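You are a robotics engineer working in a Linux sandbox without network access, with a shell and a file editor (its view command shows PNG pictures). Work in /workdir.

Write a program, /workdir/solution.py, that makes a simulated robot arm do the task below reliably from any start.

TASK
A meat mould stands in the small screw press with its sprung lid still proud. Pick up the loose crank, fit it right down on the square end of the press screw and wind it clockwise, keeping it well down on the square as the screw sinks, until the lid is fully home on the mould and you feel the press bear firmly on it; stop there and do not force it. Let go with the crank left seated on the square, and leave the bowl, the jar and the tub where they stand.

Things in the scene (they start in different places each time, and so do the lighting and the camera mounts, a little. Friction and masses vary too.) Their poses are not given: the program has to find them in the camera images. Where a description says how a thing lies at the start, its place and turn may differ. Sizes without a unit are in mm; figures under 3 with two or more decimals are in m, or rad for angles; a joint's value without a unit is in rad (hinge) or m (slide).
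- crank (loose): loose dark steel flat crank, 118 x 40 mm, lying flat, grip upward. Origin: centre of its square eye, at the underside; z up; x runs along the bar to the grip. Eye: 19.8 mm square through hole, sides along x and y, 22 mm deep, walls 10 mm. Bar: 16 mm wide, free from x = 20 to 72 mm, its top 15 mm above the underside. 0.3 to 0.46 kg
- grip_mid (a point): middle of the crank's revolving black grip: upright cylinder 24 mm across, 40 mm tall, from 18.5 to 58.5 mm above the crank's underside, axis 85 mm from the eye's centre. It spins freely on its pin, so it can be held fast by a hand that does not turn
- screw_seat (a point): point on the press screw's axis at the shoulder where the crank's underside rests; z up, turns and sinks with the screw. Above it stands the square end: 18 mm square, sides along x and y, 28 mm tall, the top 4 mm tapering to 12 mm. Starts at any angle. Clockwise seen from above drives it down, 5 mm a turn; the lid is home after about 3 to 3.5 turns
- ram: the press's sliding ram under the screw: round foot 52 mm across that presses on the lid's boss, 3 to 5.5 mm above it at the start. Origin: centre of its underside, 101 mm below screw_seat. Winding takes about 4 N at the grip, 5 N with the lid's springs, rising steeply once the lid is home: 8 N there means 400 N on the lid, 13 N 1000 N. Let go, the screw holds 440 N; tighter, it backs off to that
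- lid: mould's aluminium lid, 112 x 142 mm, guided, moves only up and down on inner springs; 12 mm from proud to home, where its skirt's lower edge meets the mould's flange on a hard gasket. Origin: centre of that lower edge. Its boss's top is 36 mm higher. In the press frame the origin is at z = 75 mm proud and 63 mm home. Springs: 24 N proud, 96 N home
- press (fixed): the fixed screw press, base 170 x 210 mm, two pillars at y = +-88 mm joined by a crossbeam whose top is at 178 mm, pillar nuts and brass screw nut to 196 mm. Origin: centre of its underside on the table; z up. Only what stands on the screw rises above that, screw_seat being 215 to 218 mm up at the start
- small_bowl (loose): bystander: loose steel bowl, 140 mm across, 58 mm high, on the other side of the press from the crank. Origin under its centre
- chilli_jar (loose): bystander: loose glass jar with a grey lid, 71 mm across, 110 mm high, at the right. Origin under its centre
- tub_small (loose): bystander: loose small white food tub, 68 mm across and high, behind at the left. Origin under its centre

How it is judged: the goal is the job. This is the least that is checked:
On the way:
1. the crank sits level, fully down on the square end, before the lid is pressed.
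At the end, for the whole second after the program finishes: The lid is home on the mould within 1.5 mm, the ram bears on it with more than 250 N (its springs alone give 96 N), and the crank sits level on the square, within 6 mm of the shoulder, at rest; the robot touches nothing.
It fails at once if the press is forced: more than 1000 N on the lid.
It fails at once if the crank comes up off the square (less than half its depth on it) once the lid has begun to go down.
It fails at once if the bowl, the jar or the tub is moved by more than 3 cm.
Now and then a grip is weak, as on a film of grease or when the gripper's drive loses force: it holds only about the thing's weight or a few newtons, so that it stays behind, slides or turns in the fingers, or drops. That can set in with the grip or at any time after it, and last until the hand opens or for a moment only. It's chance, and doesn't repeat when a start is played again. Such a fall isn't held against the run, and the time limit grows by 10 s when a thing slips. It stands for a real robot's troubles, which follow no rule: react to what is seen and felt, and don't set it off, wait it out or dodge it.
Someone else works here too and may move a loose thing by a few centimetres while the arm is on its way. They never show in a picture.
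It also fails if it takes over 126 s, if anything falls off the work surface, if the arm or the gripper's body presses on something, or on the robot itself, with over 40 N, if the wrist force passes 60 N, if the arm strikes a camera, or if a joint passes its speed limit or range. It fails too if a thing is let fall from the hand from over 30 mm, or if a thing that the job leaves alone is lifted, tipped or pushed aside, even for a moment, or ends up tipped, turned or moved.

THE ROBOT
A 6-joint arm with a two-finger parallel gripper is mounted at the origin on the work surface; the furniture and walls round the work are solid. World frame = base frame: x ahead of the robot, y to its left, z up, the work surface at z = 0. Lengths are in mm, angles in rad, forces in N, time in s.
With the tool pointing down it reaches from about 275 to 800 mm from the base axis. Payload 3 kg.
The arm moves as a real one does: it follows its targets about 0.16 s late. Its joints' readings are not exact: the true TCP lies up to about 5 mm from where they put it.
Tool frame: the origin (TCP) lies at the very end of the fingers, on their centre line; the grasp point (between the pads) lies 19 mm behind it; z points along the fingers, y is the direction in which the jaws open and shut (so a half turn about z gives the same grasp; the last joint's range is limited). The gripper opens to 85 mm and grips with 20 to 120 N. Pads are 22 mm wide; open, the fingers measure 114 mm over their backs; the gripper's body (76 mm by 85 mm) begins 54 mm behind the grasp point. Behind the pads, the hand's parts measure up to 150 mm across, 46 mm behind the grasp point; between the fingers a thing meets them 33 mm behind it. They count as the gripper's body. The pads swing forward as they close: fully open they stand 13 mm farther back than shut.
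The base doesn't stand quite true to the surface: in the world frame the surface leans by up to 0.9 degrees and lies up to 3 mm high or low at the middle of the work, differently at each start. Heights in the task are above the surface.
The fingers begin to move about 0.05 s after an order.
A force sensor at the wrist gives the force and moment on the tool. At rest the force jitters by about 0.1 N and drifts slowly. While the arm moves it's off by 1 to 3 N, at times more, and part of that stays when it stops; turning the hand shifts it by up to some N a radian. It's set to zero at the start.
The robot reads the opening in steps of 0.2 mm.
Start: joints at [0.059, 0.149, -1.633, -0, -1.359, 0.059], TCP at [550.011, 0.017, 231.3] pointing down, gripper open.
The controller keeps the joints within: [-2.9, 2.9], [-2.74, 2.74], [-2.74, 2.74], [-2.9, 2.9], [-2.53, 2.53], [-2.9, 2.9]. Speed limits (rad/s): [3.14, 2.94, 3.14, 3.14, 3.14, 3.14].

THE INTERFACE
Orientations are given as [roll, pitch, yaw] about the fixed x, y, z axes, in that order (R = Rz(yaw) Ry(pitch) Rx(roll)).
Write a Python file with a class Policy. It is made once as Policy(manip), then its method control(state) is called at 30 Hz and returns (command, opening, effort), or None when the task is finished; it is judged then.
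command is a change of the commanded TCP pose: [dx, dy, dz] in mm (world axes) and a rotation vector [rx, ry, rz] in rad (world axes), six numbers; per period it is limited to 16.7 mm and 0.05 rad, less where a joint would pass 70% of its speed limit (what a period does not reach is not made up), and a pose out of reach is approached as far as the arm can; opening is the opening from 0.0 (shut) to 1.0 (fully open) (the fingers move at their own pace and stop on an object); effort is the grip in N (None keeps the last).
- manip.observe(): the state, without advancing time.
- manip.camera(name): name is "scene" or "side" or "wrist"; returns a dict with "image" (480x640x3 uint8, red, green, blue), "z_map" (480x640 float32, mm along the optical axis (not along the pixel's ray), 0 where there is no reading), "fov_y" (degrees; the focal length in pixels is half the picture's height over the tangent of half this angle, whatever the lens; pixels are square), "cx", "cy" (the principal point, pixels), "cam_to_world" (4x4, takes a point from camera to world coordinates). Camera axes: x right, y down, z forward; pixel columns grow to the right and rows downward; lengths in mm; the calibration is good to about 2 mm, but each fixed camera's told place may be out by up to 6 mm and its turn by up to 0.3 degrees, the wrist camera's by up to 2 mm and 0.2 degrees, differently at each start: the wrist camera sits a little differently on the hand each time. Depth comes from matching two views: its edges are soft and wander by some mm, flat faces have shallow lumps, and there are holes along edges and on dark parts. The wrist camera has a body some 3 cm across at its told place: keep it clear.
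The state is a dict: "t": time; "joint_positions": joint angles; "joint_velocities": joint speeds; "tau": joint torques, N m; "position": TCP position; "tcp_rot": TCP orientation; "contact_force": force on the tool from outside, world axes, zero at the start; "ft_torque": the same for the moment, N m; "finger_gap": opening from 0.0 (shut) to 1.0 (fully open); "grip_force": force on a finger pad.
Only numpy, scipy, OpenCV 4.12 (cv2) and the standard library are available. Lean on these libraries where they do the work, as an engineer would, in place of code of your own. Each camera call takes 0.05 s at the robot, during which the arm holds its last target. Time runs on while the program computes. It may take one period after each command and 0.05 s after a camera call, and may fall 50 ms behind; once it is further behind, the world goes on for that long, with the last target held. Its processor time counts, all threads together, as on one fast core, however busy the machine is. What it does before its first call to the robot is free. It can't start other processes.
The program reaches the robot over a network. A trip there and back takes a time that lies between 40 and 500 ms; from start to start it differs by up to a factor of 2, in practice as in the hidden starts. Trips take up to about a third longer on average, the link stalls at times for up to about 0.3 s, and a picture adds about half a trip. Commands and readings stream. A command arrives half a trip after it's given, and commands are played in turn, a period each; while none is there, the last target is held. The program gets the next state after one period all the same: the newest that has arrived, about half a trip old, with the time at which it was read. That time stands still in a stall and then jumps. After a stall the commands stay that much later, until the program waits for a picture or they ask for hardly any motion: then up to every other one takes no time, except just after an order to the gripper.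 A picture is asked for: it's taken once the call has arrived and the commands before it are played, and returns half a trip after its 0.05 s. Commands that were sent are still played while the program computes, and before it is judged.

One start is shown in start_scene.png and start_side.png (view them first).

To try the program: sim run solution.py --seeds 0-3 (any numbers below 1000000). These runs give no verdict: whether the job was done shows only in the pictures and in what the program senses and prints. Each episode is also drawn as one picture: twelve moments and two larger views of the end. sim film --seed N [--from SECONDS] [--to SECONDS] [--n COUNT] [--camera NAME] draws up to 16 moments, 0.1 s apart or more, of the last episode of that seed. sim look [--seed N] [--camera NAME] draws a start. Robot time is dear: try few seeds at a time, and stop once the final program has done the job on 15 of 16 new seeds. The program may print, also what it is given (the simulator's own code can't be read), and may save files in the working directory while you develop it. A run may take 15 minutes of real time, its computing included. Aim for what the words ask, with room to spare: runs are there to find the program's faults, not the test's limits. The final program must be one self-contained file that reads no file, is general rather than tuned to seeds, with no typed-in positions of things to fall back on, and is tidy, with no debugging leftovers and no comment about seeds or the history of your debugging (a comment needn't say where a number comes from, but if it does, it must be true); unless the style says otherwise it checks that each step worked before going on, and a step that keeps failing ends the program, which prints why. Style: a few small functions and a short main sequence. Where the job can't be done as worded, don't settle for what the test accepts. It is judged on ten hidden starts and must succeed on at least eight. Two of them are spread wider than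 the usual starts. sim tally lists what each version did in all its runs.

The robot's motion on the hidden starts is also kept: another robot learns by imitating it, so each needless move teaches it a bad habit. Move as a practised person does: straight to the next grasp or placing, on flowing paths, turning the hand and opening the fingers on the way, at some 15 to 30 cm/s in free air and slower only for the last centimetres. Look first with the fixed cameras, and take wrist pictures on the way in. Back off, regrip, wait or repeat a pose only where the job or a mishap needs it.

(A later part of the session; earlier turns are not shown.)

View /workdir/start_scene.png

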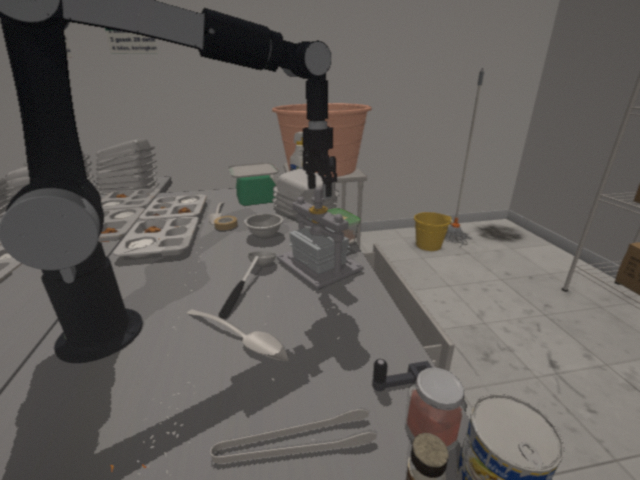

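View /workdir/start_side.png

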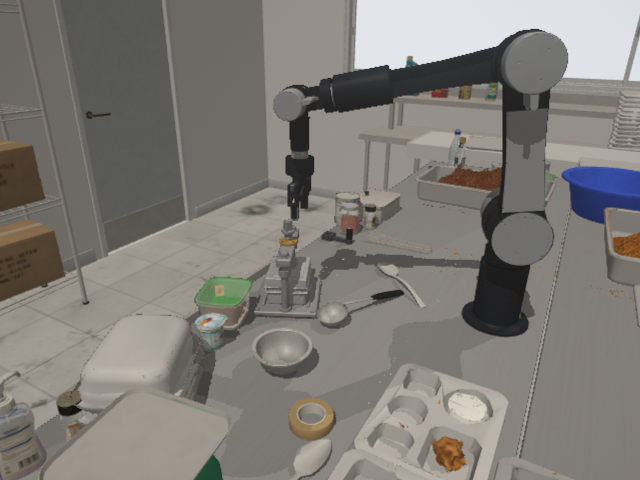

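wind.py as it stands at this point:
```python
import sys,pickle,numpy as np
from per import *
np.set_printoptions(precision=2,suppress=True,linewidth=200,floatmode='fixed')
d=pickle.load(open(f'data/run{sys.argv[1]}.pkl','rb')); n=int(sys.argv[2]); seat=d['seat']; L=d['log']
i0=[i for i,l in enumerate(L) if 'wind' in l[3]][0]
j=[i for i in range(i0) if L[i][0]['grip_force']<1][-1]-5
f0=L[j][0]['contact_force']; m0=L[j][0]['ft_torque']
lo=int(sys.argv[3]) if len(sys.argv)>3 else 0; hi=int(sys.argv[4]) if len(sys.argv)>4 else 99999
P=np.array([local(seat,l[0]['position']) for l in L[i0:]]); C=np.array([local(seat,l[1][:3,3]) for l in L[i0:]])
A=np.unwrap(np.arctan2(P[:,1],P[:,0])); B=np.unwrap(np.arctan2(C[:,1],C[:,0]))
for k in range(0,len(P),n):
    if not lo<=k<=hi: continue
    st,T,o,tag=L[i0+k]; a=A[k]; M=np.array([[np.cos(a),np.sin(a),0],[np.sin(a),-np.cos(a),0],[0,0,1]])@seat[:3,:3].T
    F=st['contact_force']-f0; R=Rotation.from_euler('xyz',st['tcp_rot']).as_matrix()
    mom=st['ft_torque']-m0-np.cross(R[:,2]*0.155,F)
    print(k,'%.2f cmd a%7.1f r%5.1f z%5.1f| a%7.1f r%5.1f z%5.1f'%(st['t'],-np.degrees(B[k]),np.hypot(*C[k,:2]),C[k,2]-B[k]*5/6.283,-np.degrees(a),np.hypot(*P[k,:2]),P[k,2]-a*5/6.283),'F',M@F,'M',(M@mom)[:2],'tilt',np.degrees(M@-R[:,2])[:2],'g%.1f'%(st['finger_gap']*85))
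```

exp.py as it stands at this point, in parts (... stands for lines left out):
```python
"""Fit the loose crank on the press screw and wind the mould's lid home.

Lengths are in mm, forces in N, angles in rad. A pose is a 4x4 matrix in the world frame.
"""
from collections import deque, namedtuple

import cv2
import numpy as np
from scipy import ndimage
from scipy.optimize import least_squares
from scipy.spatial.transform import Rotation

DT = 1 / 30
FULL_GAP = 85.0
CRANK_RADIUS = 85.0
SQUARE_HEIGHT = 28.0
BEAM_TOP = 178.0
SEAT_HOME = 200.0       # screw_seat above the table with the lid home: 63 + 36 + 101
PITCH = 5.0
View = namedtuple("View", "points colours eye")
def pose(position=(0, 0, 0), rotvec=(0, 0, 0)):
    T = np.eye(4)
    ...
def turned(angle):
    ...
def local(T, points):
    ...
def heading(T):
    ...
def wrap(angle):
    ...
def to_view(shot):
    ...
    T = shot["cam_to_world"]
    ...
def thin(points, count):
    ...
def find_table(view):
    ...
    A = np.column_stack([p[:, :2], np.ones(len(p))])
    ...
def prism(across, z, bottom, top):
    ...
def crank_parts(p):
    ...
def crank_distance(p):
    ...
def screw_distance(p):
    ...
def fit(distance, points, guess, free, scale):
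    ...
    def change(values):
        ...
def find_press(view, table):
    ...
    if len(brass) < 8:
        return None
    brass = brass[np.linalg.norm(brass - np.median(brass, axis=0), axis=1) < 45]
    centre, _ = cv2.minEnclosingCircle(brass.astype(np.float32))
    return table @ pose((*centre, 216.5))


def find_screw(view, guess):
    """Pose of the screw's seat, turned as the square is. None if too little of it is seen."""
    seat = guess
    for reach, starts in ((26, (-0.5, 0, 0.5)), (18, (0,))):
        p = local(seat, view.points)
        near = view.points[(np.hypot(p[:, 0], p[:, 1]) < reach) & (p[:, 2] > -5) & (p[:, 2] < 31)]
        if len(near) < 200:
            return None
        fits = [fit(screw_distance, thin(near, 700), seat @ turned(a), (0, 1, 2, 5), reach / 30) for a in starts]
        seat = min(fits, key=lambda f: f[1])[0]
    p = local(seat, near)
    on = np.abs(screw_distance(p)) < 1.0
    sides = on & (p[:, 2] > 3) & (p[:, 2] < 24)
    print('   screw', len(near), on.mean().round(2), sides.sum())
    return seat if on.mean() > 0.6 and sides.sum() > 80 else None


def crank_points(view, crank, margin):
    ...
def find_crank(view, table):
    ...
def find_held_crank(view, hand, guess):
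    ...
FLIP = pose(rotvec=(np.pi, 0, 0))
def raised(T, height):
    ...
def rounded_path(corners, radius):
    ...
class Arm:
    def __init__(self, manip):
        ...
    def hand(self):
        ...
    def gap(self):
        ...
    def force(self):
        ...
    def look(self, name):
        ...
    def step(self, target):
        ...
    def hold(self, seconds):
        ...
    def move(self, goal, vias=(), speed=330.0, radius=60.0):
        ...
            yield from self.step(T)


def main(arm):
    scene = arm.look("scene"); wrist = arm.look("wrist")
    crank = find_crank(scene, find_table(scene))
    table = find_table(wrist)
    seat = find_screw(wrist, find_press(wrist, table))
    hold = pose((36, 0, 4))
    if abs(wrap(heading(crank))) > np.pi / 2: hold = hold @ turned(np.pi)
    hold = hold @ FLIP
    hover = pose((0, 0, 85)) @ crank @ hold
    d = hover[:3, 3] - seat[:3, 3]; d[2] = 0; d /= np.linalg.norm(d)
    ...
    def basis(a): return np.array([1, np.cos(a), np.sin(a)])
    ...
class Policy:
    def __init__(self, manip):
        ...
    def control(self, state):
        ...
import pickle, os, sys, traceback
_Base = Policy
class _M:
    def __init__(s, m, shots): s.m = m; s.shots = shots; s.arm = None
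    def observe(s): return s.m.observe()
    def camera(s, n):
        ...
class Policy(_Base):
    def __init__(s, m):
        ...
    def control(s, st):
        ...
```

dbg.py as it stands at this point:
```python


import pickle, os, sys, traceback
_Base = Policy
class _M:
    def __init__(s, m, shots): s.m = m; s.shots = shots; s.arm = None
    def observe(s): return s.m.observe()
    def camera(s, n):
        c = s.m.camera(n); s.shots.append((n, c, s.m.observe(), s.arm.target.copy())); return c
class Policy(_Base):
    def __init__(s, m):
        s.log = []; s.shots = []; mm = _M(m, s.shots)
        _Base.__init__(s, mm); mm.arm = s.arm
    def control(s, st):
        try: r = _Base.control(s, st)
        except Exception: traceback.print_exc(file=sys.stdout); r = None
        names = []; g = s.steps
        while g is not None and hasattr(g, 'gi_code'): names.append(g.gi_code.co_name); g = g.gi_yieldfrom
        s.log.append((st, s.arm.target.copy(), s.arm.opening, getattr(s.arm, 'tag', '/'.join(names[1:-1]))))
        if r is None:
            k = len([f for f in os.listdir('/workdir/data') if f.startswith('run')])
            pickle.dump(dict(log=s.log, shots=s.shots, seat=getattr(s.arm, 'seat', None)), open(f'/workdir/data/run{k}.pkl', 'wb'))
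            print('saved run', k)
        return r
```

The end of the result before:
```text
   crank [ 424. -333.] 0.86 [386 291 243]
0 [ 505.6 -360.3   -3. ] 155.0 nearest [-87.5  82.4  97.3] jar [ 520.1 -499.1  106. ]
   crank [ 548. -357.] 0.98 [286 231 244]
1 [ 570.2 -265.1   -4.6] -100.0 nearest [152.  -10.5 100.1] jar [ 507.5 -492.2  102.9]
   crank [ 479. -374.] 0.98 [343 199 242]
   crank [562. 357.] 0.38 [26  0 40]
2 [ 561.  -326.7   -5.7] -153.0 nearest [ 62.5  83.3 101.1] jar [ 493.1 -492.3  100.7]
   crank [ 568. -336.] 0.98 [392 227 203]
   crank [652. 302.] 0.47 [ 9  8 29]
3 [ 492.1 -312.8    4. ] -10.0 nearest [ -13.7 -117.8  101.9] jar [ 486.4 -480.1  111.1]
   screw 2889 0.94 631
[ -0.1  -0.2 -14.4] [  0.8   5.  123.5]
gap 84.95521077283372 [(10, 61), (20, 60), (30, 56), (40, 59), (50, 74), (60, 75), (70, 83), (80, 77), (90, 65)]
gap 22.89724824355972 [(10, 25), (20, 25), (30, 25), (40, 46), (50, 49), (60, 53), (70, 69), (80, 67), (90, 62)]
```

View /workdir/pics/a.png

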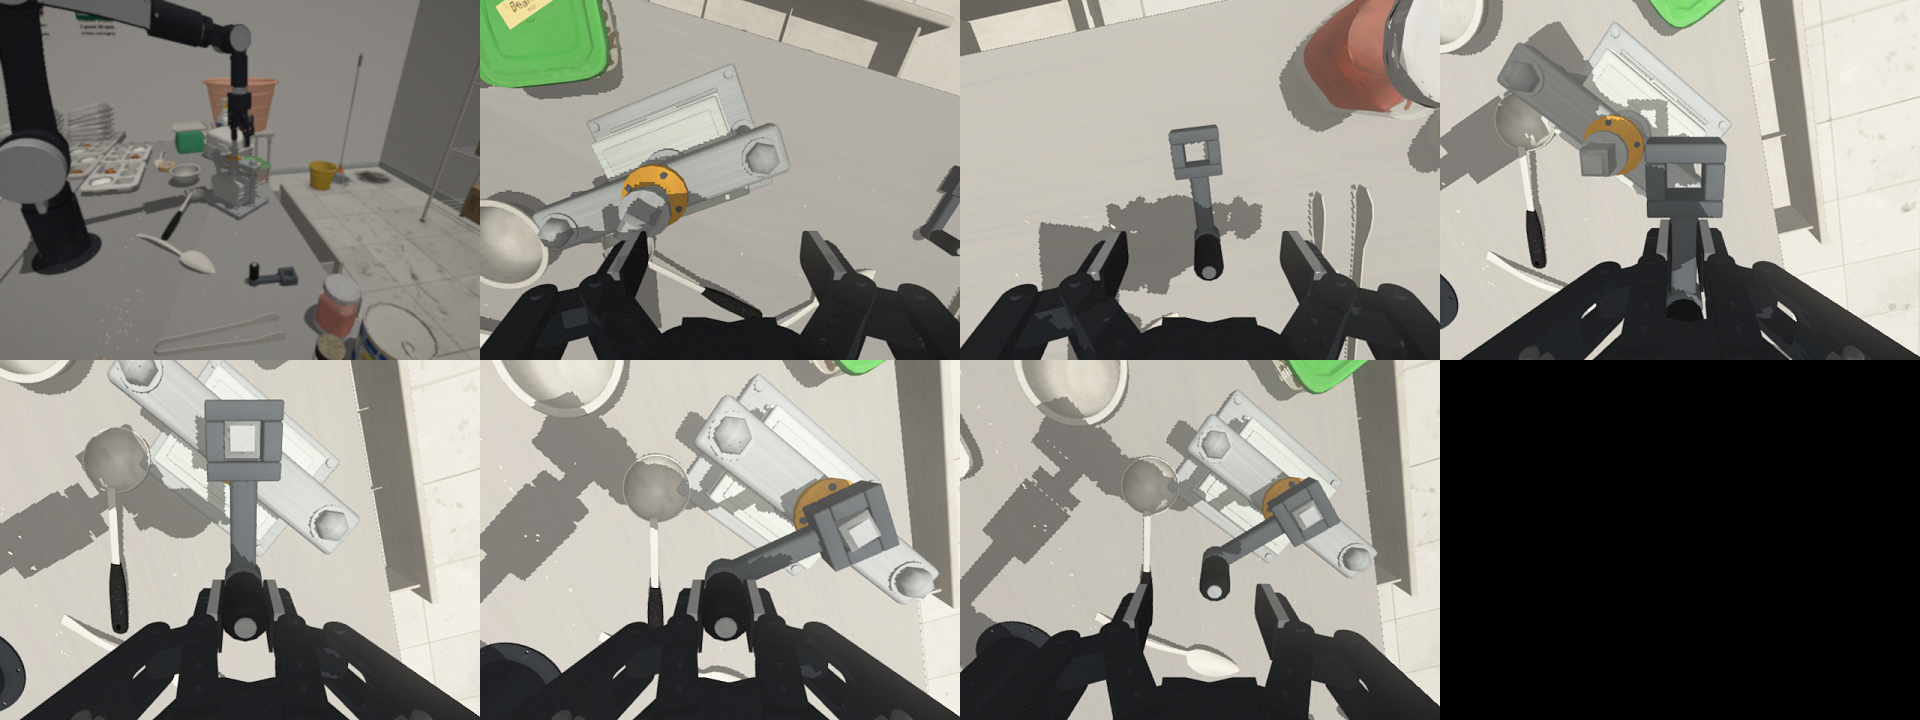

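```bash
cd /workdir; cat > solution.py <<'E'
"""Fit the loose crank on the press screw and wind the mould's lid home.

The crank is carried by its bar and put on the square, then taken by its revolving grip and wound
with a hand that does not turn. The screw's height tells when the lid is nearly home; the last
stretch is wound slowly, until the force at the grip rises.

Lengths are in mm, forces in N, angles in rad. A pose is a 4x4 matrix, in the world frame unless
it is a "hold": the hand's pose in the crank's frame.
"""
from collections import deque, namedtuple

import cv2
import numpy as np
from scipy import ndimage
from scipy.optimize import least_squares
from scipy.spatial.transform import Rotation

DT = 1 / 30
FULL_GAP = 85.0
MAX_YAW = 2.4                   # keeps the last joint well inside its range
TRIES = 6

CRANK_RADIUS = 85.0
SQUARE_HEIGHT = 28.0
BEAM_TOP = 178.0
SEAT_START = (215.0, 218.0)     # range of the seat's height above the table at the start
SEAT_HOME = 200.0               # its height with the lid home: 63 + 36 + 101
SINK = 5 / (2 * np.pi)          # descent of the screw per rad
DROOP = 0.09                    # tilt of the crank when it hangs free on the square
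PRESS_REACH = 190.0             # nearer the screw than this, the hand keeps above the press

BAR_GRASP = (36.0, 0.0, 4.0)    # TCP in the crank's frame, close to its centre of mass
GRIP_GRASP = (CRANK_RADIUS, 0.0, 24.0)
BAR_EFFORT, GRIP_EFFORT = 55.0, 30.0

WIND_SPEED, SLOW_SPEED, CREEP_SPEED, WIND_ACCELERATION = 130.0, 22.0, 2.0, 220.0
SLOW_FROM = np.radians(42)      # before the expected home: slow down
FEEL_FROM = np.radians(27)      # before the expected home: go by feel
FIRM_RISE = 3.3                 # rise of the force at the grip that puts about 450 N on the lid
AIMED_RISE = 4.3
RISE_PER_RAD = 25.0             # how fast that force rises once the lid is home
ARM_GIVE = np.radians(3)        # how far the loaded hand stays behind its target

View = namedtuple("View", "points colours hand gap")


class Mishap(Exception):
    """A step went wrong: let go, look again and carry on."""


class Failure(Exception):
    """The job cannot go on."""


# ---------------------------------------------------------------- geometry

def pose(position=(0, 0, 0), rotvec=(0, 0, 0)):
    T = np.eye(4)
    T[:3, :3] = Rotation.from_rotvec(rotvec).as_matrix()
    T[:3, 3] = position
    return T


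def turned(angle):
    return pose(rotvec=(0, 0, angle))


def lifted(T, height):
    return pose((0, 0, height)) @ T


def above(T, height):
    return T[:3, 3] + (0, 0, height)


def relative(base, T):
    return np.linalg.inv(base) @ T


def local(T, points):
    return (points - T[:3, 3]) @ T[:3, :3]


def heading(T):
    return np.arctan2(T[1, 0], T[0, 0])


def wrap(angle):
    return (angle + np.pi) % (2 * np.pi) - np.pi


def holds_at(point):
    """The two holds from above with the jaws across the crank's bar."""
    return [pose(point, (0, 0, half_turn)) @ pose(rotvec=(np.pi, 0, 0)) for half_turn in (0, np.pi)]


def turn_needed(hand, goal):
    return abs(heading(goal) - heading(hand)) + (10 if abs(heading(goal)) > MAX_YAW else 0)


# ---------------------------------------------------------------- shapes, as signed distances

def prism(across, z, bottom, top):
    """Distance to an upright prism, given the distance to its outline."""
    along = np.maximum(bottom - z, z - top)
    return np.hypot(np.maximum(across, 0), np.maximum(along, 0)) + np.minimum(np.maximum(across, along), 0)


def crank_parts(p):
    """Distances to the crank's eye, bar and grip."""
    x, y, z = p.T
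    ring = np.abs(np.maximum(np.abs(x), np.abs(y)) - 14.95) - 5.05
    from_pin = np.hypot(x - CRANK_RADIUS, y)
    bar = np.minimum(np.maximum(np.abs(x - 50) - 35, np.abs(y) - 8), from_pin - 13)
    return np.array([prism(ring, z, 0, 22), prism(bar, z, 0, 15), prism(from_pin - 12, z, 15, 58.5)])


def crank_distance(p):
    return crank_parts(p).min(axis=0)


def screw_distance(p):
    """Distance to the tapered square and the round shoulder under it."""
    x, y, z = p.T
    side = np.maximum(np.abs(x), np.abs(y)) - 9
    square = np.maximum(prism(side, z, -5, SQUARE_HEIGHT), 0.8 * side + 0.6 * (z - 24))
    return np.minimum(square, prism(np.hypot(x, y) - 16, z, -5, 0))


def hand_distance(p, gap):
    """Distance to the fingers, their linkage, the wrist and its camera."""
    x, y, back = np.abs(p[:, 0]), np.abs(p[:, 1]), -p[:, 2]
    return np.min([prism(np.maximum(x - 12, np.abs(y - gap / 2 - 9) - 9), back, 0, 50),
                   prism(np.maximum(x - 20, y - 63 - 0.2 * gap), back, 45, 110),
                   prism(np.hypot(x, y) - 45, back, 73, 330),
                   np.linalg.norm(p - (81, 0, -142), axis=1) - 22], axis=0)


# ---------------------------------------------------------------- seeing

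def unproject(shot):
    """World points and colours of a picture, without the smeared points along depth edges."""
    z = shot["z_map"]
    focal = z.shape[0] / 2 / np.tan(np.radians(shot["fov_y"]) / 2)
    kernel = np.ones((3, 3), np.uint8)
    step = cv2.dilate(z, kernel) - cv2.erode(np.where(z > 0, z, np.float32(1e6)), kernel)
    v, u = np.nonzero((z > 0) & (z < 1600) & (step < 4 + 8 * z / focal))
    rays = np.column_stack([(u - shot["cx"]) / focal, (v - shot["cy"]) / focal, np.ones(len(u))])
    T = shot["cam_to_world"]
    return rays * z[v, u, None] @ T[:3, :3].T + T[:3, 3], shot["image"][v, u]


def thin(points, count):
    return points[::max(1, len(points) // count)]


def points_near(view, frame, radius, bottom, top, hand_margin=3.0):
    """The view's points in a cylinder about the frame's z axis, less those on the hand."""
    p = local(frame, view.points)
    points = view.points[(p[:, 2] > bottom) & (p[:, 2] < top) & (p[:, 0] ** 2 + p[:, 1] ** 2 < radius ** 2)]
    return points[hand_distance(local(view.hand, points), view.gap) > hand_margin]


def fit(distance, points, guess, free, scale):
    """Move a shape along or about its `free` axes (x, y, z, rx, ry, rz) onto the points."""
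    p = local(guess, points)

    def change(values):
        full = np.zeros(6)
        full[list(free)] = values
        return pose(full[:3], full[3:] / 50)

    result = least_squares(lambda values: distance(local(change(values), p)), np.zeros(len(free)),
                           loss="cauchy", f_scale=scale, x_scale=3.0, ftol=1e-4, max_nfev=25)
    return guess @ change(result.x), result.cost


def find_table(view):
    """A frame on the work surface, z along its normal."""
    p = thin(view.points, 20000)
    p = p[(np.abs(p[:, 2]) < 20) & (np.hypot(p[:, 0], p[:, 1]) < 850)]
    A = np.column_stack([p[:, :2], np.ones(len(p))])
    plane = np.array([0, 0, np.median(p[:, 2])])
    for band in (10, 6, 4, 3, 2, 2):
        on = np.abs(A @ plane - p[:, 2]) < band
        plane = np.linalg.lstsq(A[on], p[on, 2], rcond=None)[0]
    return pose((0, 0, plane[2]), (plane[1], -plane[0], 0))


def find_press(view):
    """Rough pose of the screw's seat, from the brass nut under it, or None."""
    table = find_table(view)
    p = local(table, view.points)
    high = (p[:, 2] > BEAM_TOP - 5) & (p[:, 2] < BEAM_TOP + 20)
    red, green, blue = view.colours[high].T.astype(float)
    brass = p[high][(red > 1.15 * green) & (green > 1.6 * blue), :2]
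    if len(brass) < 8:
        return None
    return table @ pose((*np.median(brass, axis=0), np.mean(SEAT_START)))


def find_screw(view, rough):
    """Pose of the screw's seat, turned as its square is, or None."""
    table = find_table(view)
    seat = table @ pose((*local(table, rough[:3, 3])[:2], np.mean(SEAT_START)))
    square = points_near(view, seat, 40, 5, 26)
    if len(square) < 80:
        return None
    seat = seat @ pose((*np.median(local(seat, square)[:, :2], axis=0), 0))
    for reach, turns in ((26, (-0.5, 0, 0.5)), (18, (0,))):
        points = points_near(view, seat, reach, -5, 31)
        if len(points) < 200:
            return None
        fits = [fit(screw_distance, thin(points, 600), seat @ turned(a), (0, 1, 2, 5), reach / 30) for a in turns]
        seat = min(fits, key=lambda result: result[1])[0]
    p = local(seat, points)
    on = np.abs(screw_distance(p)) < 1.0
    return seat if on.mean() > 0.6 and np.sum(on & (p[:, 2] > 3) & (p[:, 2] < 24)) > 80 else None


def seat_height(view, seat):
    """Height of the seat above the table, measured against the crossbeam's top next to it."""
    p = local(seat, points_near(view, seat, 65, -44, -33))
    beam = p[np.hypot(p[:, 0], p[:, 1]) > 30, 2]
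    return BEAM_TOP - np.median(beam) if len(beam) > 100 else SEAT_START[0]


def match_crank(points, guesses, free, tolerance):
    """Refine the guess that suits the points best. None if they do not make a crank."""
    def within(crank, margin, points):
        p = local(crank, points)
        return points[(p[:, 2] > 4) & (crank_distance(p) < margin)]

    few = thin(points, 1200)
    crank = max(guesses, key=lambda guess: len(within(guess, 4, few)))
    for margin in (14, 5):
        near = within(crank, margin, thin(points, 6000))
        if len(near) < 60:
            return None
        crank, _ = fit(crank_distance, thin(near, 700), crank, free, margin / 7)
    on = np.abs(crank_parts(local(crank, within(crank, 12, points)))) < tolerance
    return crank if on.any(axis=0).mean() > 0.7 and on.sum(axis=1).min() > 15 else None


def find_lying_crank(view):
    """Pose of the crank lying on the table with its black grip up, or None."""
    table = find_table(view)
    p = local(table, view.points)
    table_brightness = np.median(thin(view.colours[np.abs(p[:, 2]) < 3], 2000).max(axis=1))
    low = (p[:, 2] > 35) & (p[:, 2] < 75) & (np.abs(p[:, :2]).max(axis=1) < 850)
    dark = p[low][view.colours[low].max(axis=1) < 0.7 * table_brightness]
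    cells = tuple(((dark[:, :2] + 850) / 5).astype(int).T)
    grid = np.zeros((340, 340), bool)
    grid[cells] = True
    labels = ndimage.label(grid, np.ones((3, 3)))[0][cells]
    for label in np.nonzero(np.bincount(labels) > 12)[0]:
        post = dark[labels == label]
        centre = np.median(post[:, :2], axis=0)
        radius = np.percentile(np.linalg.norm(post[:, :2] - centre, axis=1), 90)
        if radius < 22 and 48 < np.percentile(post[:, 2], 95) < 66:
            pin = table @ pose((*centre, 0))
            guesses = [pin @ turned(a) @ pose((-CRANK_RADIUS, 0, 0)) for a in np.arange(0, 2 * np.pi, 0.15)]
            crank = match_crank(points_near(view, pin, 120, 6, 70), guesses, (0, 1, 5), 3.0)
            if crank is not None:
                return crank
    return None


def find_hold(view, hold):
    """The hold as it really is: the crank may have slid or swung between the pads. Or None."""
    pads = view.hand @ pose((0, 0, -6))
    guesses = [pads @ pose(rotvec=(0, swing, 0)) @ relative(pads, view.hand) @ np.linalg.inv(hold)
               for swing in (0, -0.15, 0.15, -0.3, 0.3, -0.45, 0.45)]
    points = points_near(view, view.hand, 125, -75, 45)
    points = points[np.abs(local(view.hand, points)[:, 1]) < 27]
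    crank = match_crank(points, guesses, (0, 1, 2, 4, 5), 1.5)
    return None if crank is None else relative(crank, view.hand)


def find_fitted_crank(view, press):
    """Pose of the crank hanging on the square, or None."""
    seat = press.seat_at(press.wound)
    guesses = [drooping(seat @ pose((0, 0, height), (0, 0, a)))
               for height in (0, 10) for a in np.arange(0, 2 * np.pi, 0.1)]
    crank = match_crank(points_near(view, seat, 110, -5, 80), guesses, range(6), 1.5)
    return crank if crank is not None and press.carries(crank) else None


def drooping(seat):
    """The crank as it hangs free on a seat, tipped over the shoulder's rim."""
    return seat @ pose((-11 * DROOP, 0, 16 * DROOP), (0, DROOP, 0))


def choose_grasp(hand, crank, views):
    """The hold on the bar that needs the least turn, and the widest opening, clear of other things."""
    others = np.vstack([thin(points_near(view, crank, 200, 10, 300, hand_margin=15), 5000) for view in views])
    others = others[crank_distance(local(crank, others)) > 12]

    def room(option):
        distances = np.sort(hand_distance(local(crank @ option[0], others), option[1]))
        return distances[5] if len(distances) > 5 else np.inf

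    holds = sorted(holds_at(BAR_GRASP), key=lambda hold: turn_needed(hand, crank @ hold))
    options = [(hold, gap) for hold in holds for gap in (FULL_GAP, 55.0, 32.0) if abs(heading(crank @ hold)) < MAX_YAW]
    best = max(options, key=lambda option: min(room(option), 12.0))
    if room(best) < -5:
        raise Failure("there is no room for the hand at the crank")
    return best


# ---------------------------------------------------------------- the arm and the press

def rounded_path(corners, radius):
    points, s = [corners[0]], np.linspace(0, 1, 15)[:, None]
    for before, corner, after in zip(corners, corners[1:], corners[2:]):
        enter, leave = (corner + (end - corner) * min(0.5, radius / max(np.linalg.norm(end - corner), 1e-6))
                        for end in (before, after))
        points.extend((1 - s) ** 2 * enter + 2 * s * (1 - s) * corner + s ** 2 * leave)
    return np.array(points + [corners[-1]])


class Arm:
    """Keeps the commanded pose. Its motions are generators that yield one command a period."""

    def __init__(self, manip):
        self.manip = manip
        self.state = manip.observe()
        self.target = self.hand
        self.opening, self.effort = FULL_GAP, BAR_EFFORT
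        self.camera_mount = None

    @property
    def hand(self):
        return pose(self.state["position"], Rotation.from_euler("xyz", self.state["tcp_rot"]).as_rotvec())

    @property
    def gap(self):
        return self.state["finger_gap"] * FULL_GAP

    @property
    def force(self):
        return np.asarray(self.state["contact_force"])

    def look(self, camera):
        shot = self.manip.camera(camera)
        self.state = self.manip.observe()
        hand = self.hand
        if camera == "wrist":
            # The first picture is taken at rest; later ones then tell where the hand was.
            if self.camera_mount is None:
                self.camera_mount = relative(hand, shot["cam_to_world"])
            hand = shot["cam_to_world"] @ np.linalg.inv(self.camera_mount)
        return View(*unproject(shot), hand, self.gap)

    def step(self, target):
        turn = Rotation.from_matrix(target[:3, :3] @ self.target[:3, :3].T).as_rotvec()
        command = np.concatenate([target[:3, 3] - self.target[:3, 3], turn])
        self.target = target
        yield command, self.opening / FULL_GAP, self.effort

    def move(self, goal, vias=(), speed=330.0, radius=60.0, watch=lambda: None):
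        """Glide to the goal round the via points, turning on the way; `speed` is the peak."""
        start = self.target
        path = rounded_path([start[:3, 3], *vias, goal[:3, 3]], radius)
        along = np.concatenate([[0], np.cumsum(np.linalg.norm(np.diff(path, axis=0), axis=1))])
        turn = Rotation.from_matrix(start[:3, :3].T @ goal[:3, :3]).as_rotvec()
        angle = np.linalg.norm(turn)
        duration = max(1.875 * along[-1] / speed, 1.875 * angle / 1.3, np.sqrt(along[-1] / 150), np.sqrt(2 * angle), DT)
        for u in np.linspace(0, 1, int(duration / DT) + 2)[1:]:
            share = u ** 3 * (10 - 15 * u + 6 * u * u)
            target = start @ pose(rotvec=share * turn)
            target[:3, 3] = [np.interp(share * along[-1], along, axis) for axis in path.T]
            yield from self.step(target)
            watch()

    def wait_until(self, done, seconds):
        for _ in range(round(seconds / DT)):
            if done():
                return True
            yield from self.step(self.target)
        return done()

    def open(self, gap):
        """Open the fingers, giving them just the time to come off what they hold."""
        self.opening = gap
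        yield from self.wait_until(lambda: False, 0.2)

    def grasp(self, width, effort):
        """Close on a thing of the given width. Returns the force reading from just before the touch."""
        self.opening, self.effort = 0.0, effort
        yield from self.wait_until(lambda: self.gap < width + 10, 2.5)
        unloaded = self.force
        gaps = deque(maxlen=3)
        last_time = None
        for _ in range(60):
            yield from self.step(self.target)
            if self.state["t"] != last_time:
                last_time = self.state["t"]
                gaps.append(self.gap)
            if len(gaps) == 3 and np.ptp(gaps) < 0.3:
                break
        if not width - 5 < self.gap < width + 2:
            raise Mishap(f"the fingers closed to {self.gap:.0f} mm, not on the {width} mm wanted")
        return unloaded


class Press:
    """What is known of the screw, and how far it has been wound."""

    def __init__(self, seat):
        self.seat = seat        # before winding; x along the crank once that is on
        self.home = None        # winding angle at which the lid should be home
        self.wound = 0.0
        self.loads = []         # (winding angle, force along the circle) as felt so far

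    def seat_at(self, angle):
        return self.seat @ pose((0, 0, -SINK * angle), (0, 0, -angle))

    def carries(self, crank):
        x, y, z = local(self.seat_at(self.wound), (crank @ pose((0, 0, 11)))[:3, 3])
        return np.hypot(x, y) < 7 and 5 < z < 32

    def follow(self, crank):
        """Take the winding angle from the crank as it is seen on the square."""
        turn = heading(relative(self.seat_at(self.wound), crank))
        if self.loads:
            self.wound -= turn
            self.loads = [load for load in self.loads if load[0] < self.wound]
        else:
            self.seat = self.seat @ turned(turn)
            self.wound = 0.0

    def rise(self, force):
        """How far a force at the grip is above what winding took a little earlier."""
        earlier = [felt for angle, felt in self.loads[-400:] if 0.2 < self.wound - angle < 0.5]
        return force - (np.median(earlier) if len(earlier) > 2 else 5.0)

    def gate(self, goal):
        """The point over the press's edge, on the way between the screw and a goal by the table."""
        away = local(self.seat, goal[:3, 3])[:2]
        return (self.seat @ pose((*away * min(1, PRESS_REACH / np.linalg.norm(away)), 45)))[:3, 3]


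# ---------------------------------------------------------------- the steps

def look_for_crank(arm, views):
    """The crank on the table, and the views taken; more cameras are asked until one shows it."""
    for view in views:
        crank = find_lying_crank(view)
        if crank is not None:
            return crank, views
    for camera in ("scene", "side"):
        views = [*views, arm.look(camera)]
        crank = find_lying_crank(views[-1])
        if crank is not None:
            return crank, views
    raise Failure("the crank is not to be seen lying grip up on the table")


def survey(arm):
    """Find the crank and the press from the start pose."""
    crank, views = look_for_crank(arm, [])
    wrist = arm.look("wrist")
    for view in (wrist, *views):
        rough = find_press(view)
        if rough is not None:
            seat = find_screw(wrist, rough)
            return Press(rough if seat is None else seat), crank, views
    raise Failure("the press is not to be seen")


def pick_up(arm, press, crank, views):
    """Go to the crank, look again from just over it and take it by the bar. Returns the hold."""
    hold, _ = choose_grasp(arm.target, crank, views)
    hover = lifted(crank @ hold, 80)
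    over_press = np.linalg.norm(local(press.seat, arm.target[:3, 3])[:2]) < PRESS_REACH - 20
    high = arm.target[2, 3] > press.seat[2, 3]
    rise = max(press.seat[2, 3] + 60 - arm.target[2, 3], 0)
    yield from arm.move(hover, [above(arm.target, rise), press.gate(hover)] if over_press and high else [])

    view = arm.look("wrist")
    crank = find_lying_crank(view)
    if crank is None:
        raise Mishap("the crank is not where it was seen")
    hold, arm.opening = choose_grasp(arm.target, crank, [view, *views])
    unloaded = arm.force

    def watch():
        if np.linalg.norm(arm.force - unloaded) > 15:
            raise Mishap("the hand met something on its way down")

    yield from arm.move(crank @ hold, [above(crank @ hold, 55)], speed=200, radius=25, watch=watch)
    yield from arm.grasp(16, BAR_EFFORT)
    return hold


def check_bar_held(arm):
    if arm.gap < 9:
        raise Mishap("the crank slipped out of the fingers")


def stand_off(arm, press, hold):
    """Where to hold the crank beside the square, so that the wrist camera sees both."""
    away = local(press.seat, arm.target[:3, 3])[:2]
    options = []
    for quarter in np.arange(4) * np.pi / 2:
        for side in (-1, 1):
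            goal = press.seat @ turned(quarter) @ pose((0, 60 * side, 47)) @ hold
            detour = abs(wrap(quarter + side * np.pi / 2 - np.arctan2(away[1], away[0])))
            options.append((turn_needed(arm.target, goal) + 0.6 * detour, goal))
    return min(options, key=lambda option: option[0])[1]


def slide_on(arm, seat, hold):
    """Lower the eye down the square to the shoulder. False if it is stopped on the way."""
    unloaded = arm.force
    height = SQUARE_HEIGHT + 4
    yield from arm.move(seat @ pose((0, 0, height)) @ hold, [above(seat @ hold, 47)], speed=150, radius=14,
                        watch=lambda: check_bar_held(arm))
    for _ in range(150):
        height = max(height - DT * (32 if 2 < height < 19 else 16), -1.0)
        yield from arm.step(seat @ pose((0, 0, height)) @ hold)
        check_bar_held(arm)
        reached = relative(seat, arm.hand @ np.linalg.inv(hold))[2, 3]
        if reached < 1.5:
            return True
        if reached > 4 and np.linalg.norm(arm.force - unloaded) > 10:
            break
    return False


def fit_on_square(arm, press, hold):
    """Carry the crank over, put it right down on the square and let go. Returns how it hangs."""
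    beside = stand_off(arm, press, hold)
    vias = [above(arm.target, 60), press.gate(arm.target)]
    for _ in range(3):
        yield from arm.move(beside, vias, watch=lambda: check_bar_held(arm))
        view = arm.look("wrist")
        check_bar_held(arm)
        seen_hold, seat = find_hold(view, hold), find_screw(view, press.seat)
        if seen_hold is None or seat is None:
            print("The crank in the hand or the square did not show clearly.")
            vias = []
            continue
        hold = seen_hold
        seat = min((seat @ turned(quarter) for quarter in np.arange(4) * np.pi / 2),
                   key=lambda option: turn_needed(arm.target, option @ hold))
        press.seat = seat
        press.home = (min(seat_height(view, seat), SEAT_START[1]) - SEAT_HOME) / SINK
        if (yield from slide_on(arm, seat, hold)):
            yield from arm.open(50.0)
            return drooping(seat)
        print("The eye did not go down the square.")
        vias = [above(seat @ hold, 60)]
    raise Failure("the crank could not be put on the square")


def grip_hold(arm, crank):
    return min(holds_at(GRIP_GRASP), key=lambda hold: turn_needed(arm.target, crank @ hold))


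def take_grip(arm, press, crank):
    """Take the grip as it hangs, then set the crank level on the shoulder.

    Returns the hold and the force reading of the unloaded hand.
    """
    hold = grip_hold(arm, crank)
    from_above = arm.target[2, 3] > (crank @ hold)[2, 3] + 30
    yield from arm.move(crank @ hold, [above(crank @ hold, 45)] if from_above else [], speed=180, radius=20)
    unloaded = yield from arm.grasp(24, GRIP_EFFORT)
    view = arm.look("wrist")
    hold = find_hold(view, hold)
    crank = None if hold is None else view.hand @ np.linalg.inv(hold)
    if crank is None or not press.carries(crank):
        raise Mishap("the crank is not on the square with its grip in the fingers")
    press.follow(crank)
    # The eye's middle marks the screw's axis, as the camera sees it with the hand turned this way.
    axis = local(press.seat, (crank @ pose((0, 0, 11)))[:3, 3])[:2]
    press.seat = press.seat @ pose((*axis, 0))
    yield from arm.move(press.seat_at(press.wound) @ hold, speed=40)
    return hold, unloaded


def harmonics(angle):
    return np.array([1, np.cos(angle), np.sin(angle), np.cos(2 * angle), np.sin(2 * angle)])


def winding_speed(press, angle, rise):
    """Speed at the grip. The readings come late, so near home the target leads the hand by no more
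    than would give the aimed force if the lid were home at the angle last read."""
    braking = np.sqrt(SLOW_SPEED ** 2 + 2 * WIND_ACCELERATION * CRANK_RADIUS * max(press.home - SLOW_FROM - angle, 0))
    limit = max(press.home - FEEL_FROM + 0.05, press.wound + ARM_GIVE + (AIMED_RISE - max(rise, 0)) / RISE_PER_RAD)
    feeling = 8 * CRANK_RADIUS * (limit - angle)
    return max(min(WIND_SPEED, braking, feeling), CREEP_SPEED)


def wind(arm, press, hold, unloaded):
    """Lead the grip round and down until the press bears firmly, yielding to side forces."""
    level = press.seat_at(press.wound) @ hold
    offset = level[:3, 3] - (press.seat_at(press.wound) @ pose((CRANK_RADIUS, 0, 0)))[:3, 3]
    trim = np.zeros((2, 5))     # outward and upward correction of the helix, as harmonics of the angle
    recent = deque(maxlen=5)
    angle, speed, rise, gap = press.wound, 0.0, 0.0, arm.gap
    while rise < FIRM_RISE:
        speed = min(speed + WIND_ACCELERATION * DT, winding_speed(press, angle, rise))
        angle += speed * DT / CRANK_RADIUS
        outward, upward = trim @ harmonics(angle)
        target = level.copy()
        target[:3, 3] = (press.seat_at(angle) @ pose((CRANK_RADIUS + outward, 0, upward)))[:3, 3] + offset
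        yield from arm.step(target)

        x, y, _ = local(press.seat_at(press.wound), arm.hand[:3, 3] - offset)
        press.wound -= np.arctan2(y, x)
        force = (arm.force - unloaded) @ press.seat_at(press.wound)[:3, :3]
        recent.append(force[1])
        if abs(arm.gap - gap) > 2:
            raise Mishap("the grip slipped in the fingers")
        if np.linalg.norm(force) > 36 or np.mean(recent) > 13:
            raise Mishap("the crank binds")
        if press.wound > press.home + np.pi / 2:
            raise Failure("the screw has sunk past home and no firm bearing is felt")
        if force[1] > 2:
            press.loads.append((press.wound, force[1]))
        if press.wound > press.home - SLOW_FROM and len(recent) == recent.maxlen:
            rise = press.rise(np.mean(recent))
        gains = np.array([0.03, *[0.05 * speed / WIND_SPEED] * 4])
        trim += DT * np.outer([force[0], force[2] - 2.0], gains * harmonics(press.wound))


def let_go(arm, press):
    """Release the grip, withdraw and see that the crank stays seated."""
    yield from arm.open(60.0)
    yield from arm.move(lifted(arm.target, 55))
    crank = find_fitted_crank(arm.look("wrist"), press)
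    if crank is None:
        print("The crank did not show clearly after letting go.")
    elif relative(press.seat_at(press.wound), crank)[2, 3] > 4.5:
        raise Mishap("the crank has ridden up the square")


def recover(arm, press):
    """Let go, rise and find the crank again. Returns its pose and the views taken."""
    yield from arm.open(60.0)
    clear = lifted(arm.target, 55)
    if press.loads:
        expected = press.seat_at(press.wound)
        yield from arm.move(lifted(expected @ grip_hold(arm, expected), 55), [clear[:3, 3]], radius=15)
    else:
        yield from arm.move(clear)
    view = arm.look("wrist")
    crank = find_fitted_crank(view, press)
    if crank is not None:
        return crank, [view]
    if press.loads:
        raise Failure("the crank is no longer to be seen on the square")
    return look_for_crank(arm, [view])


def job(arm):
    press, crank, views = survey(arm)
    for _ in range(TRIES):
        try:
            if not press.carries(crank):
                hold = yield from pick_up(arm, press, crank, views)
                crank = yield from fit_on_square(arm, press, hold)
            hold, unloaded = yield from take_grip(arm, press, crank)
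            yield from wind(arm, press, hold, unloaded)
            yield from let_go(arm, press)
            print(f"Done: the press bears firmly after {press.wound / (2 * np.pi):.2f} turns.")
            return
        except Mishap as mishap:
            print(f"Mishap: {mishap}.")
            crank, views = yield from recover(arm, press)
    raise Failure("too many mishaps")


class Policy:
    def __init__(self, manip):
        self.arm = Arm(manip)
        self.steps = job(self.arm)

    def control(self, state):
        self.arm.state = state
        try:
            return next(self.steps, None)
        except Failure as failure:
            print(f"Stopped: {failure}.")
            return None
E
cat > dbg.py <<'E'


import pickle, os, sys, traceback
np.set_printoptions(precision=2, suppress=True)
_Base = Policy; _D = {}
def _wrap(name, show):
    f = globals()[name]
    def g(*a, **k):
        r = f(*a, **k); show(r, *a); return r
    globals()[name] = g
def _sh(T): return None if T is None else (T[:3, 3], Rotation.from_matrix(T[:3, :3]).as_euler('xyz', degrees=True))
_wrap('find_hold', lambda r, *a: print('  hold', _sh(r)))
_wrap('find_lying_crank', lambda r, *a: print('  lying', _sh(r)))
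_wrap('find_screw', lambda r, v, *a: print('  screw', _sh(r), r is not None and round(seat_height(v, r), 2)))
_wrap('find_fitted_crank', lambda r, v, p: print('  fitted', r is not None and _sh(relative(p.seat_at(p.wound), r))))
_wrap('choose_grasp', lambda r, *a: r[1] < 85 and print('  grasp gap', r[1]))
_w = wind
def wind(arm, press, hold, unloaded):
    _D['press'] = press
    s = press.seat.copy(); s[:3, 3] += (press.seat_at(press.wound) @ hold)[:3, 3] - (press.seat_at(press.wound) @ pose((85, 0, 0)))[:3, 3]; _D['seat'] = s; _D['unloaded'] = unloaded
    yield from _w(arm, press, hold, unloaded)
    print('  firm at', round(np.degrees(press.wound - press.home), 1), 'deg past predicted; base', round(-press.rise(0), 1))
class _M:
    def __init__(s, m, shots): s.m = m; s.shots = shots; s.arm = None
    def observe(s): return s.m.observe()
    def camera(s, n):
        c = s.m.camera(n); s.shots.append((n, c, s.m.observe(), s.arm.target.copy())); return c
class Policy(_Base):
    def __init__(s, m):
        s.log = []; s.shots = []; mm = _M(m, s.shots)
        _Base.__init__(s, mm); mm.arm = s.arm
    def tamper(s, r, tag): return r
    def control(s, st):
        try: r = _Base.control(s, st)
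        except Exception: traceback.print_exc(file=sys.stdout); r = None
        names = []; g = s.steps
        while g is not None and hasattr(g, 'gi_code'): names.append(g.gi_code.co_name); g = g.gi_yieldfrom
        tag = '/'.join(names[1:-1])
        s.log.append((st, s.arm.target.copy(), s.arm.opening, tag))
        if r is None:
            k = 0
            while True:
                try: f = open(f'/workdir/data/run{k}.pkl', 'xb'); break
                except FileExistsError: k += 1
            pickle.dump(dict(log=s.log, shots=s.shots, seat=_D.get('seat'), unloaded=_D.get('unloaded'), home=_D['press'].home if _D else None), f); f.close()
            print('saved run', k)
            return None
        return s.tamper(r, tag)
E
cat solution.py dbg.py > exp.py; sim run exp.py --seeds 2-5
```

```text
seed 2: ran (35.18 s, 0.41 s of it while the program computed)
  peaks (forces smoothed over 0.04 s; joint_speed as a share of its limit): {'wrist_N': 32.29, 'joint_speed': 0.28}; upsets: ['crank was moved 19 mm at 3.3 s']
  printed:
      lying (array([ 560.99, -326.73,   -5.67]), array([  -0.7 ,    0.59, -153.41]))
      screw (array([533.01, -28.89, 213.05]), array([ -0.05,   0.51, -48.84])) 215.95
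      lying (array([ 576.65, -344.66,   -7.34]), array([  -0.7 ,   -0.  , -153.26]))
      hold (array([36.98, -0.87,  5.55]), array([-180.  ,   -0.09, -179.86]))
      screw (array([534.09, -29.94, 212.71]), array([ 0.52, -0.04, 39.8 ])) 216.0
      hold (array([83.64, -0.79, 24.42]), array([-179.98,   -0.05,  179.69]))
      firm at 8.4 deg past predicted; base 6.4
      fitted (array([-0.84, -0.57,  2.1 ]), array([1.11, 5.09, 7.97]))
    Done: the press bears firmly after 3.22 turns.
    saved run 3
seed 3: stopped at 6.52 s: the arm or the gripper's body pressed on something with over 40 N (gripper body/arm wrist3 on press_c5) (6.52 s, 0.21 s of it while the program computed)
  peaks (forces smoothed over 0.04 s; joint_speed as a share of its limit): {'wrist_N': 44.27, 'joint_speed': 0.49}; upsets: ['crank was moved 25 mm at 2.4 s']
  printed:
      lying (array([ 570.22, -265.1 ,   -4.61]), array([   0.94,    0.27, -100.27]))
      screw (array([521.36, -34.6 , 212.67]), array([  0.23,  -0.23, -11.26])) 216.26
      lying (array([ 555.95, -248.53,   -4.87]), array([   0.22,    0.3 , -101.06]))
seed 4: ran (19.92 s, 1.53 s of it while the program computed)
  peaks (forces smoothed over 0.04 s; joint_speed as a share of its limit): {'wrist_N': 1.38, 'joint_speed': 0.35}
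  printed:
      lying (array([ 552.96, -245.61,    4.79]), array([ 0.32,  0.57, 43.13]))
      screw (array([578.46,  -0.4 , 214.36]), array([ 0.12,  1.1 , 19.44])) 215.58
      lying None
    Mishap: the crank is not where it was seen.
      fitted False
      lying None
      lying (array([ 553.63, -245.93,    4.76]), array([ 0.33,  0.58, 43.94]))
      lying None
    Mishap: the crank is not where it was seen.
      fitted False
      lying None
      lying (array([ 553.04, -245.05,    4.74]), array([ 0.32,  0.59, 42.55]))
      lying None
    Mishap: the crank is not where it was seen.
      fitted False
      lying None
      lying (array([ 552.57, -245.76,    4.71]), array([ 0.32,  0.6 , 42.87]))
      lying None
    Mishap: the crank is not where it was seen.
      fitted False
      lying None
      lying (array([ 552.85, -245.57,    4.71]), array([ 0.32,  0.6 , 43.22]))
      lying None
    Mishap: the crank is not where it was seen.
      fitted False
      lying None
      lying (array([ 552.47, -245.08,    4.71]), array([ 0.31,  0.6 , 41.72]))
      lying None
    Mishap: the crank is not where it was seen.
      fitted False
      lying None
      lying (array([ 552.99, -245.28,    4.66]), array([ 0.32,  0.6 , 42.88]))
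    Stopped: too many mishaps.
    saved run 2
seed 5: ran (34.38 s, 0.5 s of it while the program computed)
  peaks (forces smoothed over 0.04 s; joint_speed as a share of its limit): {'wrist_N': 28.27, 'joint_speed': 0.21}
  printed:
      lying None
      lying (array([505.92, 324.84,   4.62]), array([ -0.89,  -0.13, 171.41]))
      screw (array([569.42,  31.25, 212.12]), array([ 0.51,  0.59, -5.76])) 215.09
      lying (array([503.01, 308.9 ,   0.76]), array([ -0.22,  -0.46, 163.44]))
      hold (array([36.2 , -0.92,  5.34]), array([ 180.  ,   -0.25, -179.63]))
      screw (array([568.84,  31.58, 212.55]), array([ 0.45,  0.54, -4.74])) 215.09
      hold (array([84.39, -1.33, 24.12]), array([179.9 ,  -0.15, 179.93]))
      firm at 19.8 deg past predicted; base 5.9
      fitted (array([-0.33, -0.75,  1.42]), array([-0.15,  5.02,  7.2 ]))
    Done: the press bears firmly after 3.07 turns.
    saved run 4
seed 2 drawn, picture: /workdir/pics/film_10_2.png
seed 3 drawn, picture: /workdir/pics/film_10_3.png
seed 4 drawn, picture: /workdir/pics/film_10_4.png
seed 5 drawn, picture: /workdir/pics/film_10_5.png
4 run
```

View /workdir/pics/film_10_3.png

```bash
cd /workdir; python3 - <<'E'
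import pickle,cv2,numpy as np
a=pickle.load(open('data/run2.pkl','rb'))['shots']; b=pickle.load(open('data/run4.pkl','rb'))['shots']
cv2.imwrite('pics/a.png',np.vstack([np.hstack([s[1]['image'][...,::-1] for s in x[:3]]) for x in (a,b)]))
E
```

View /workdir/pics/a.png

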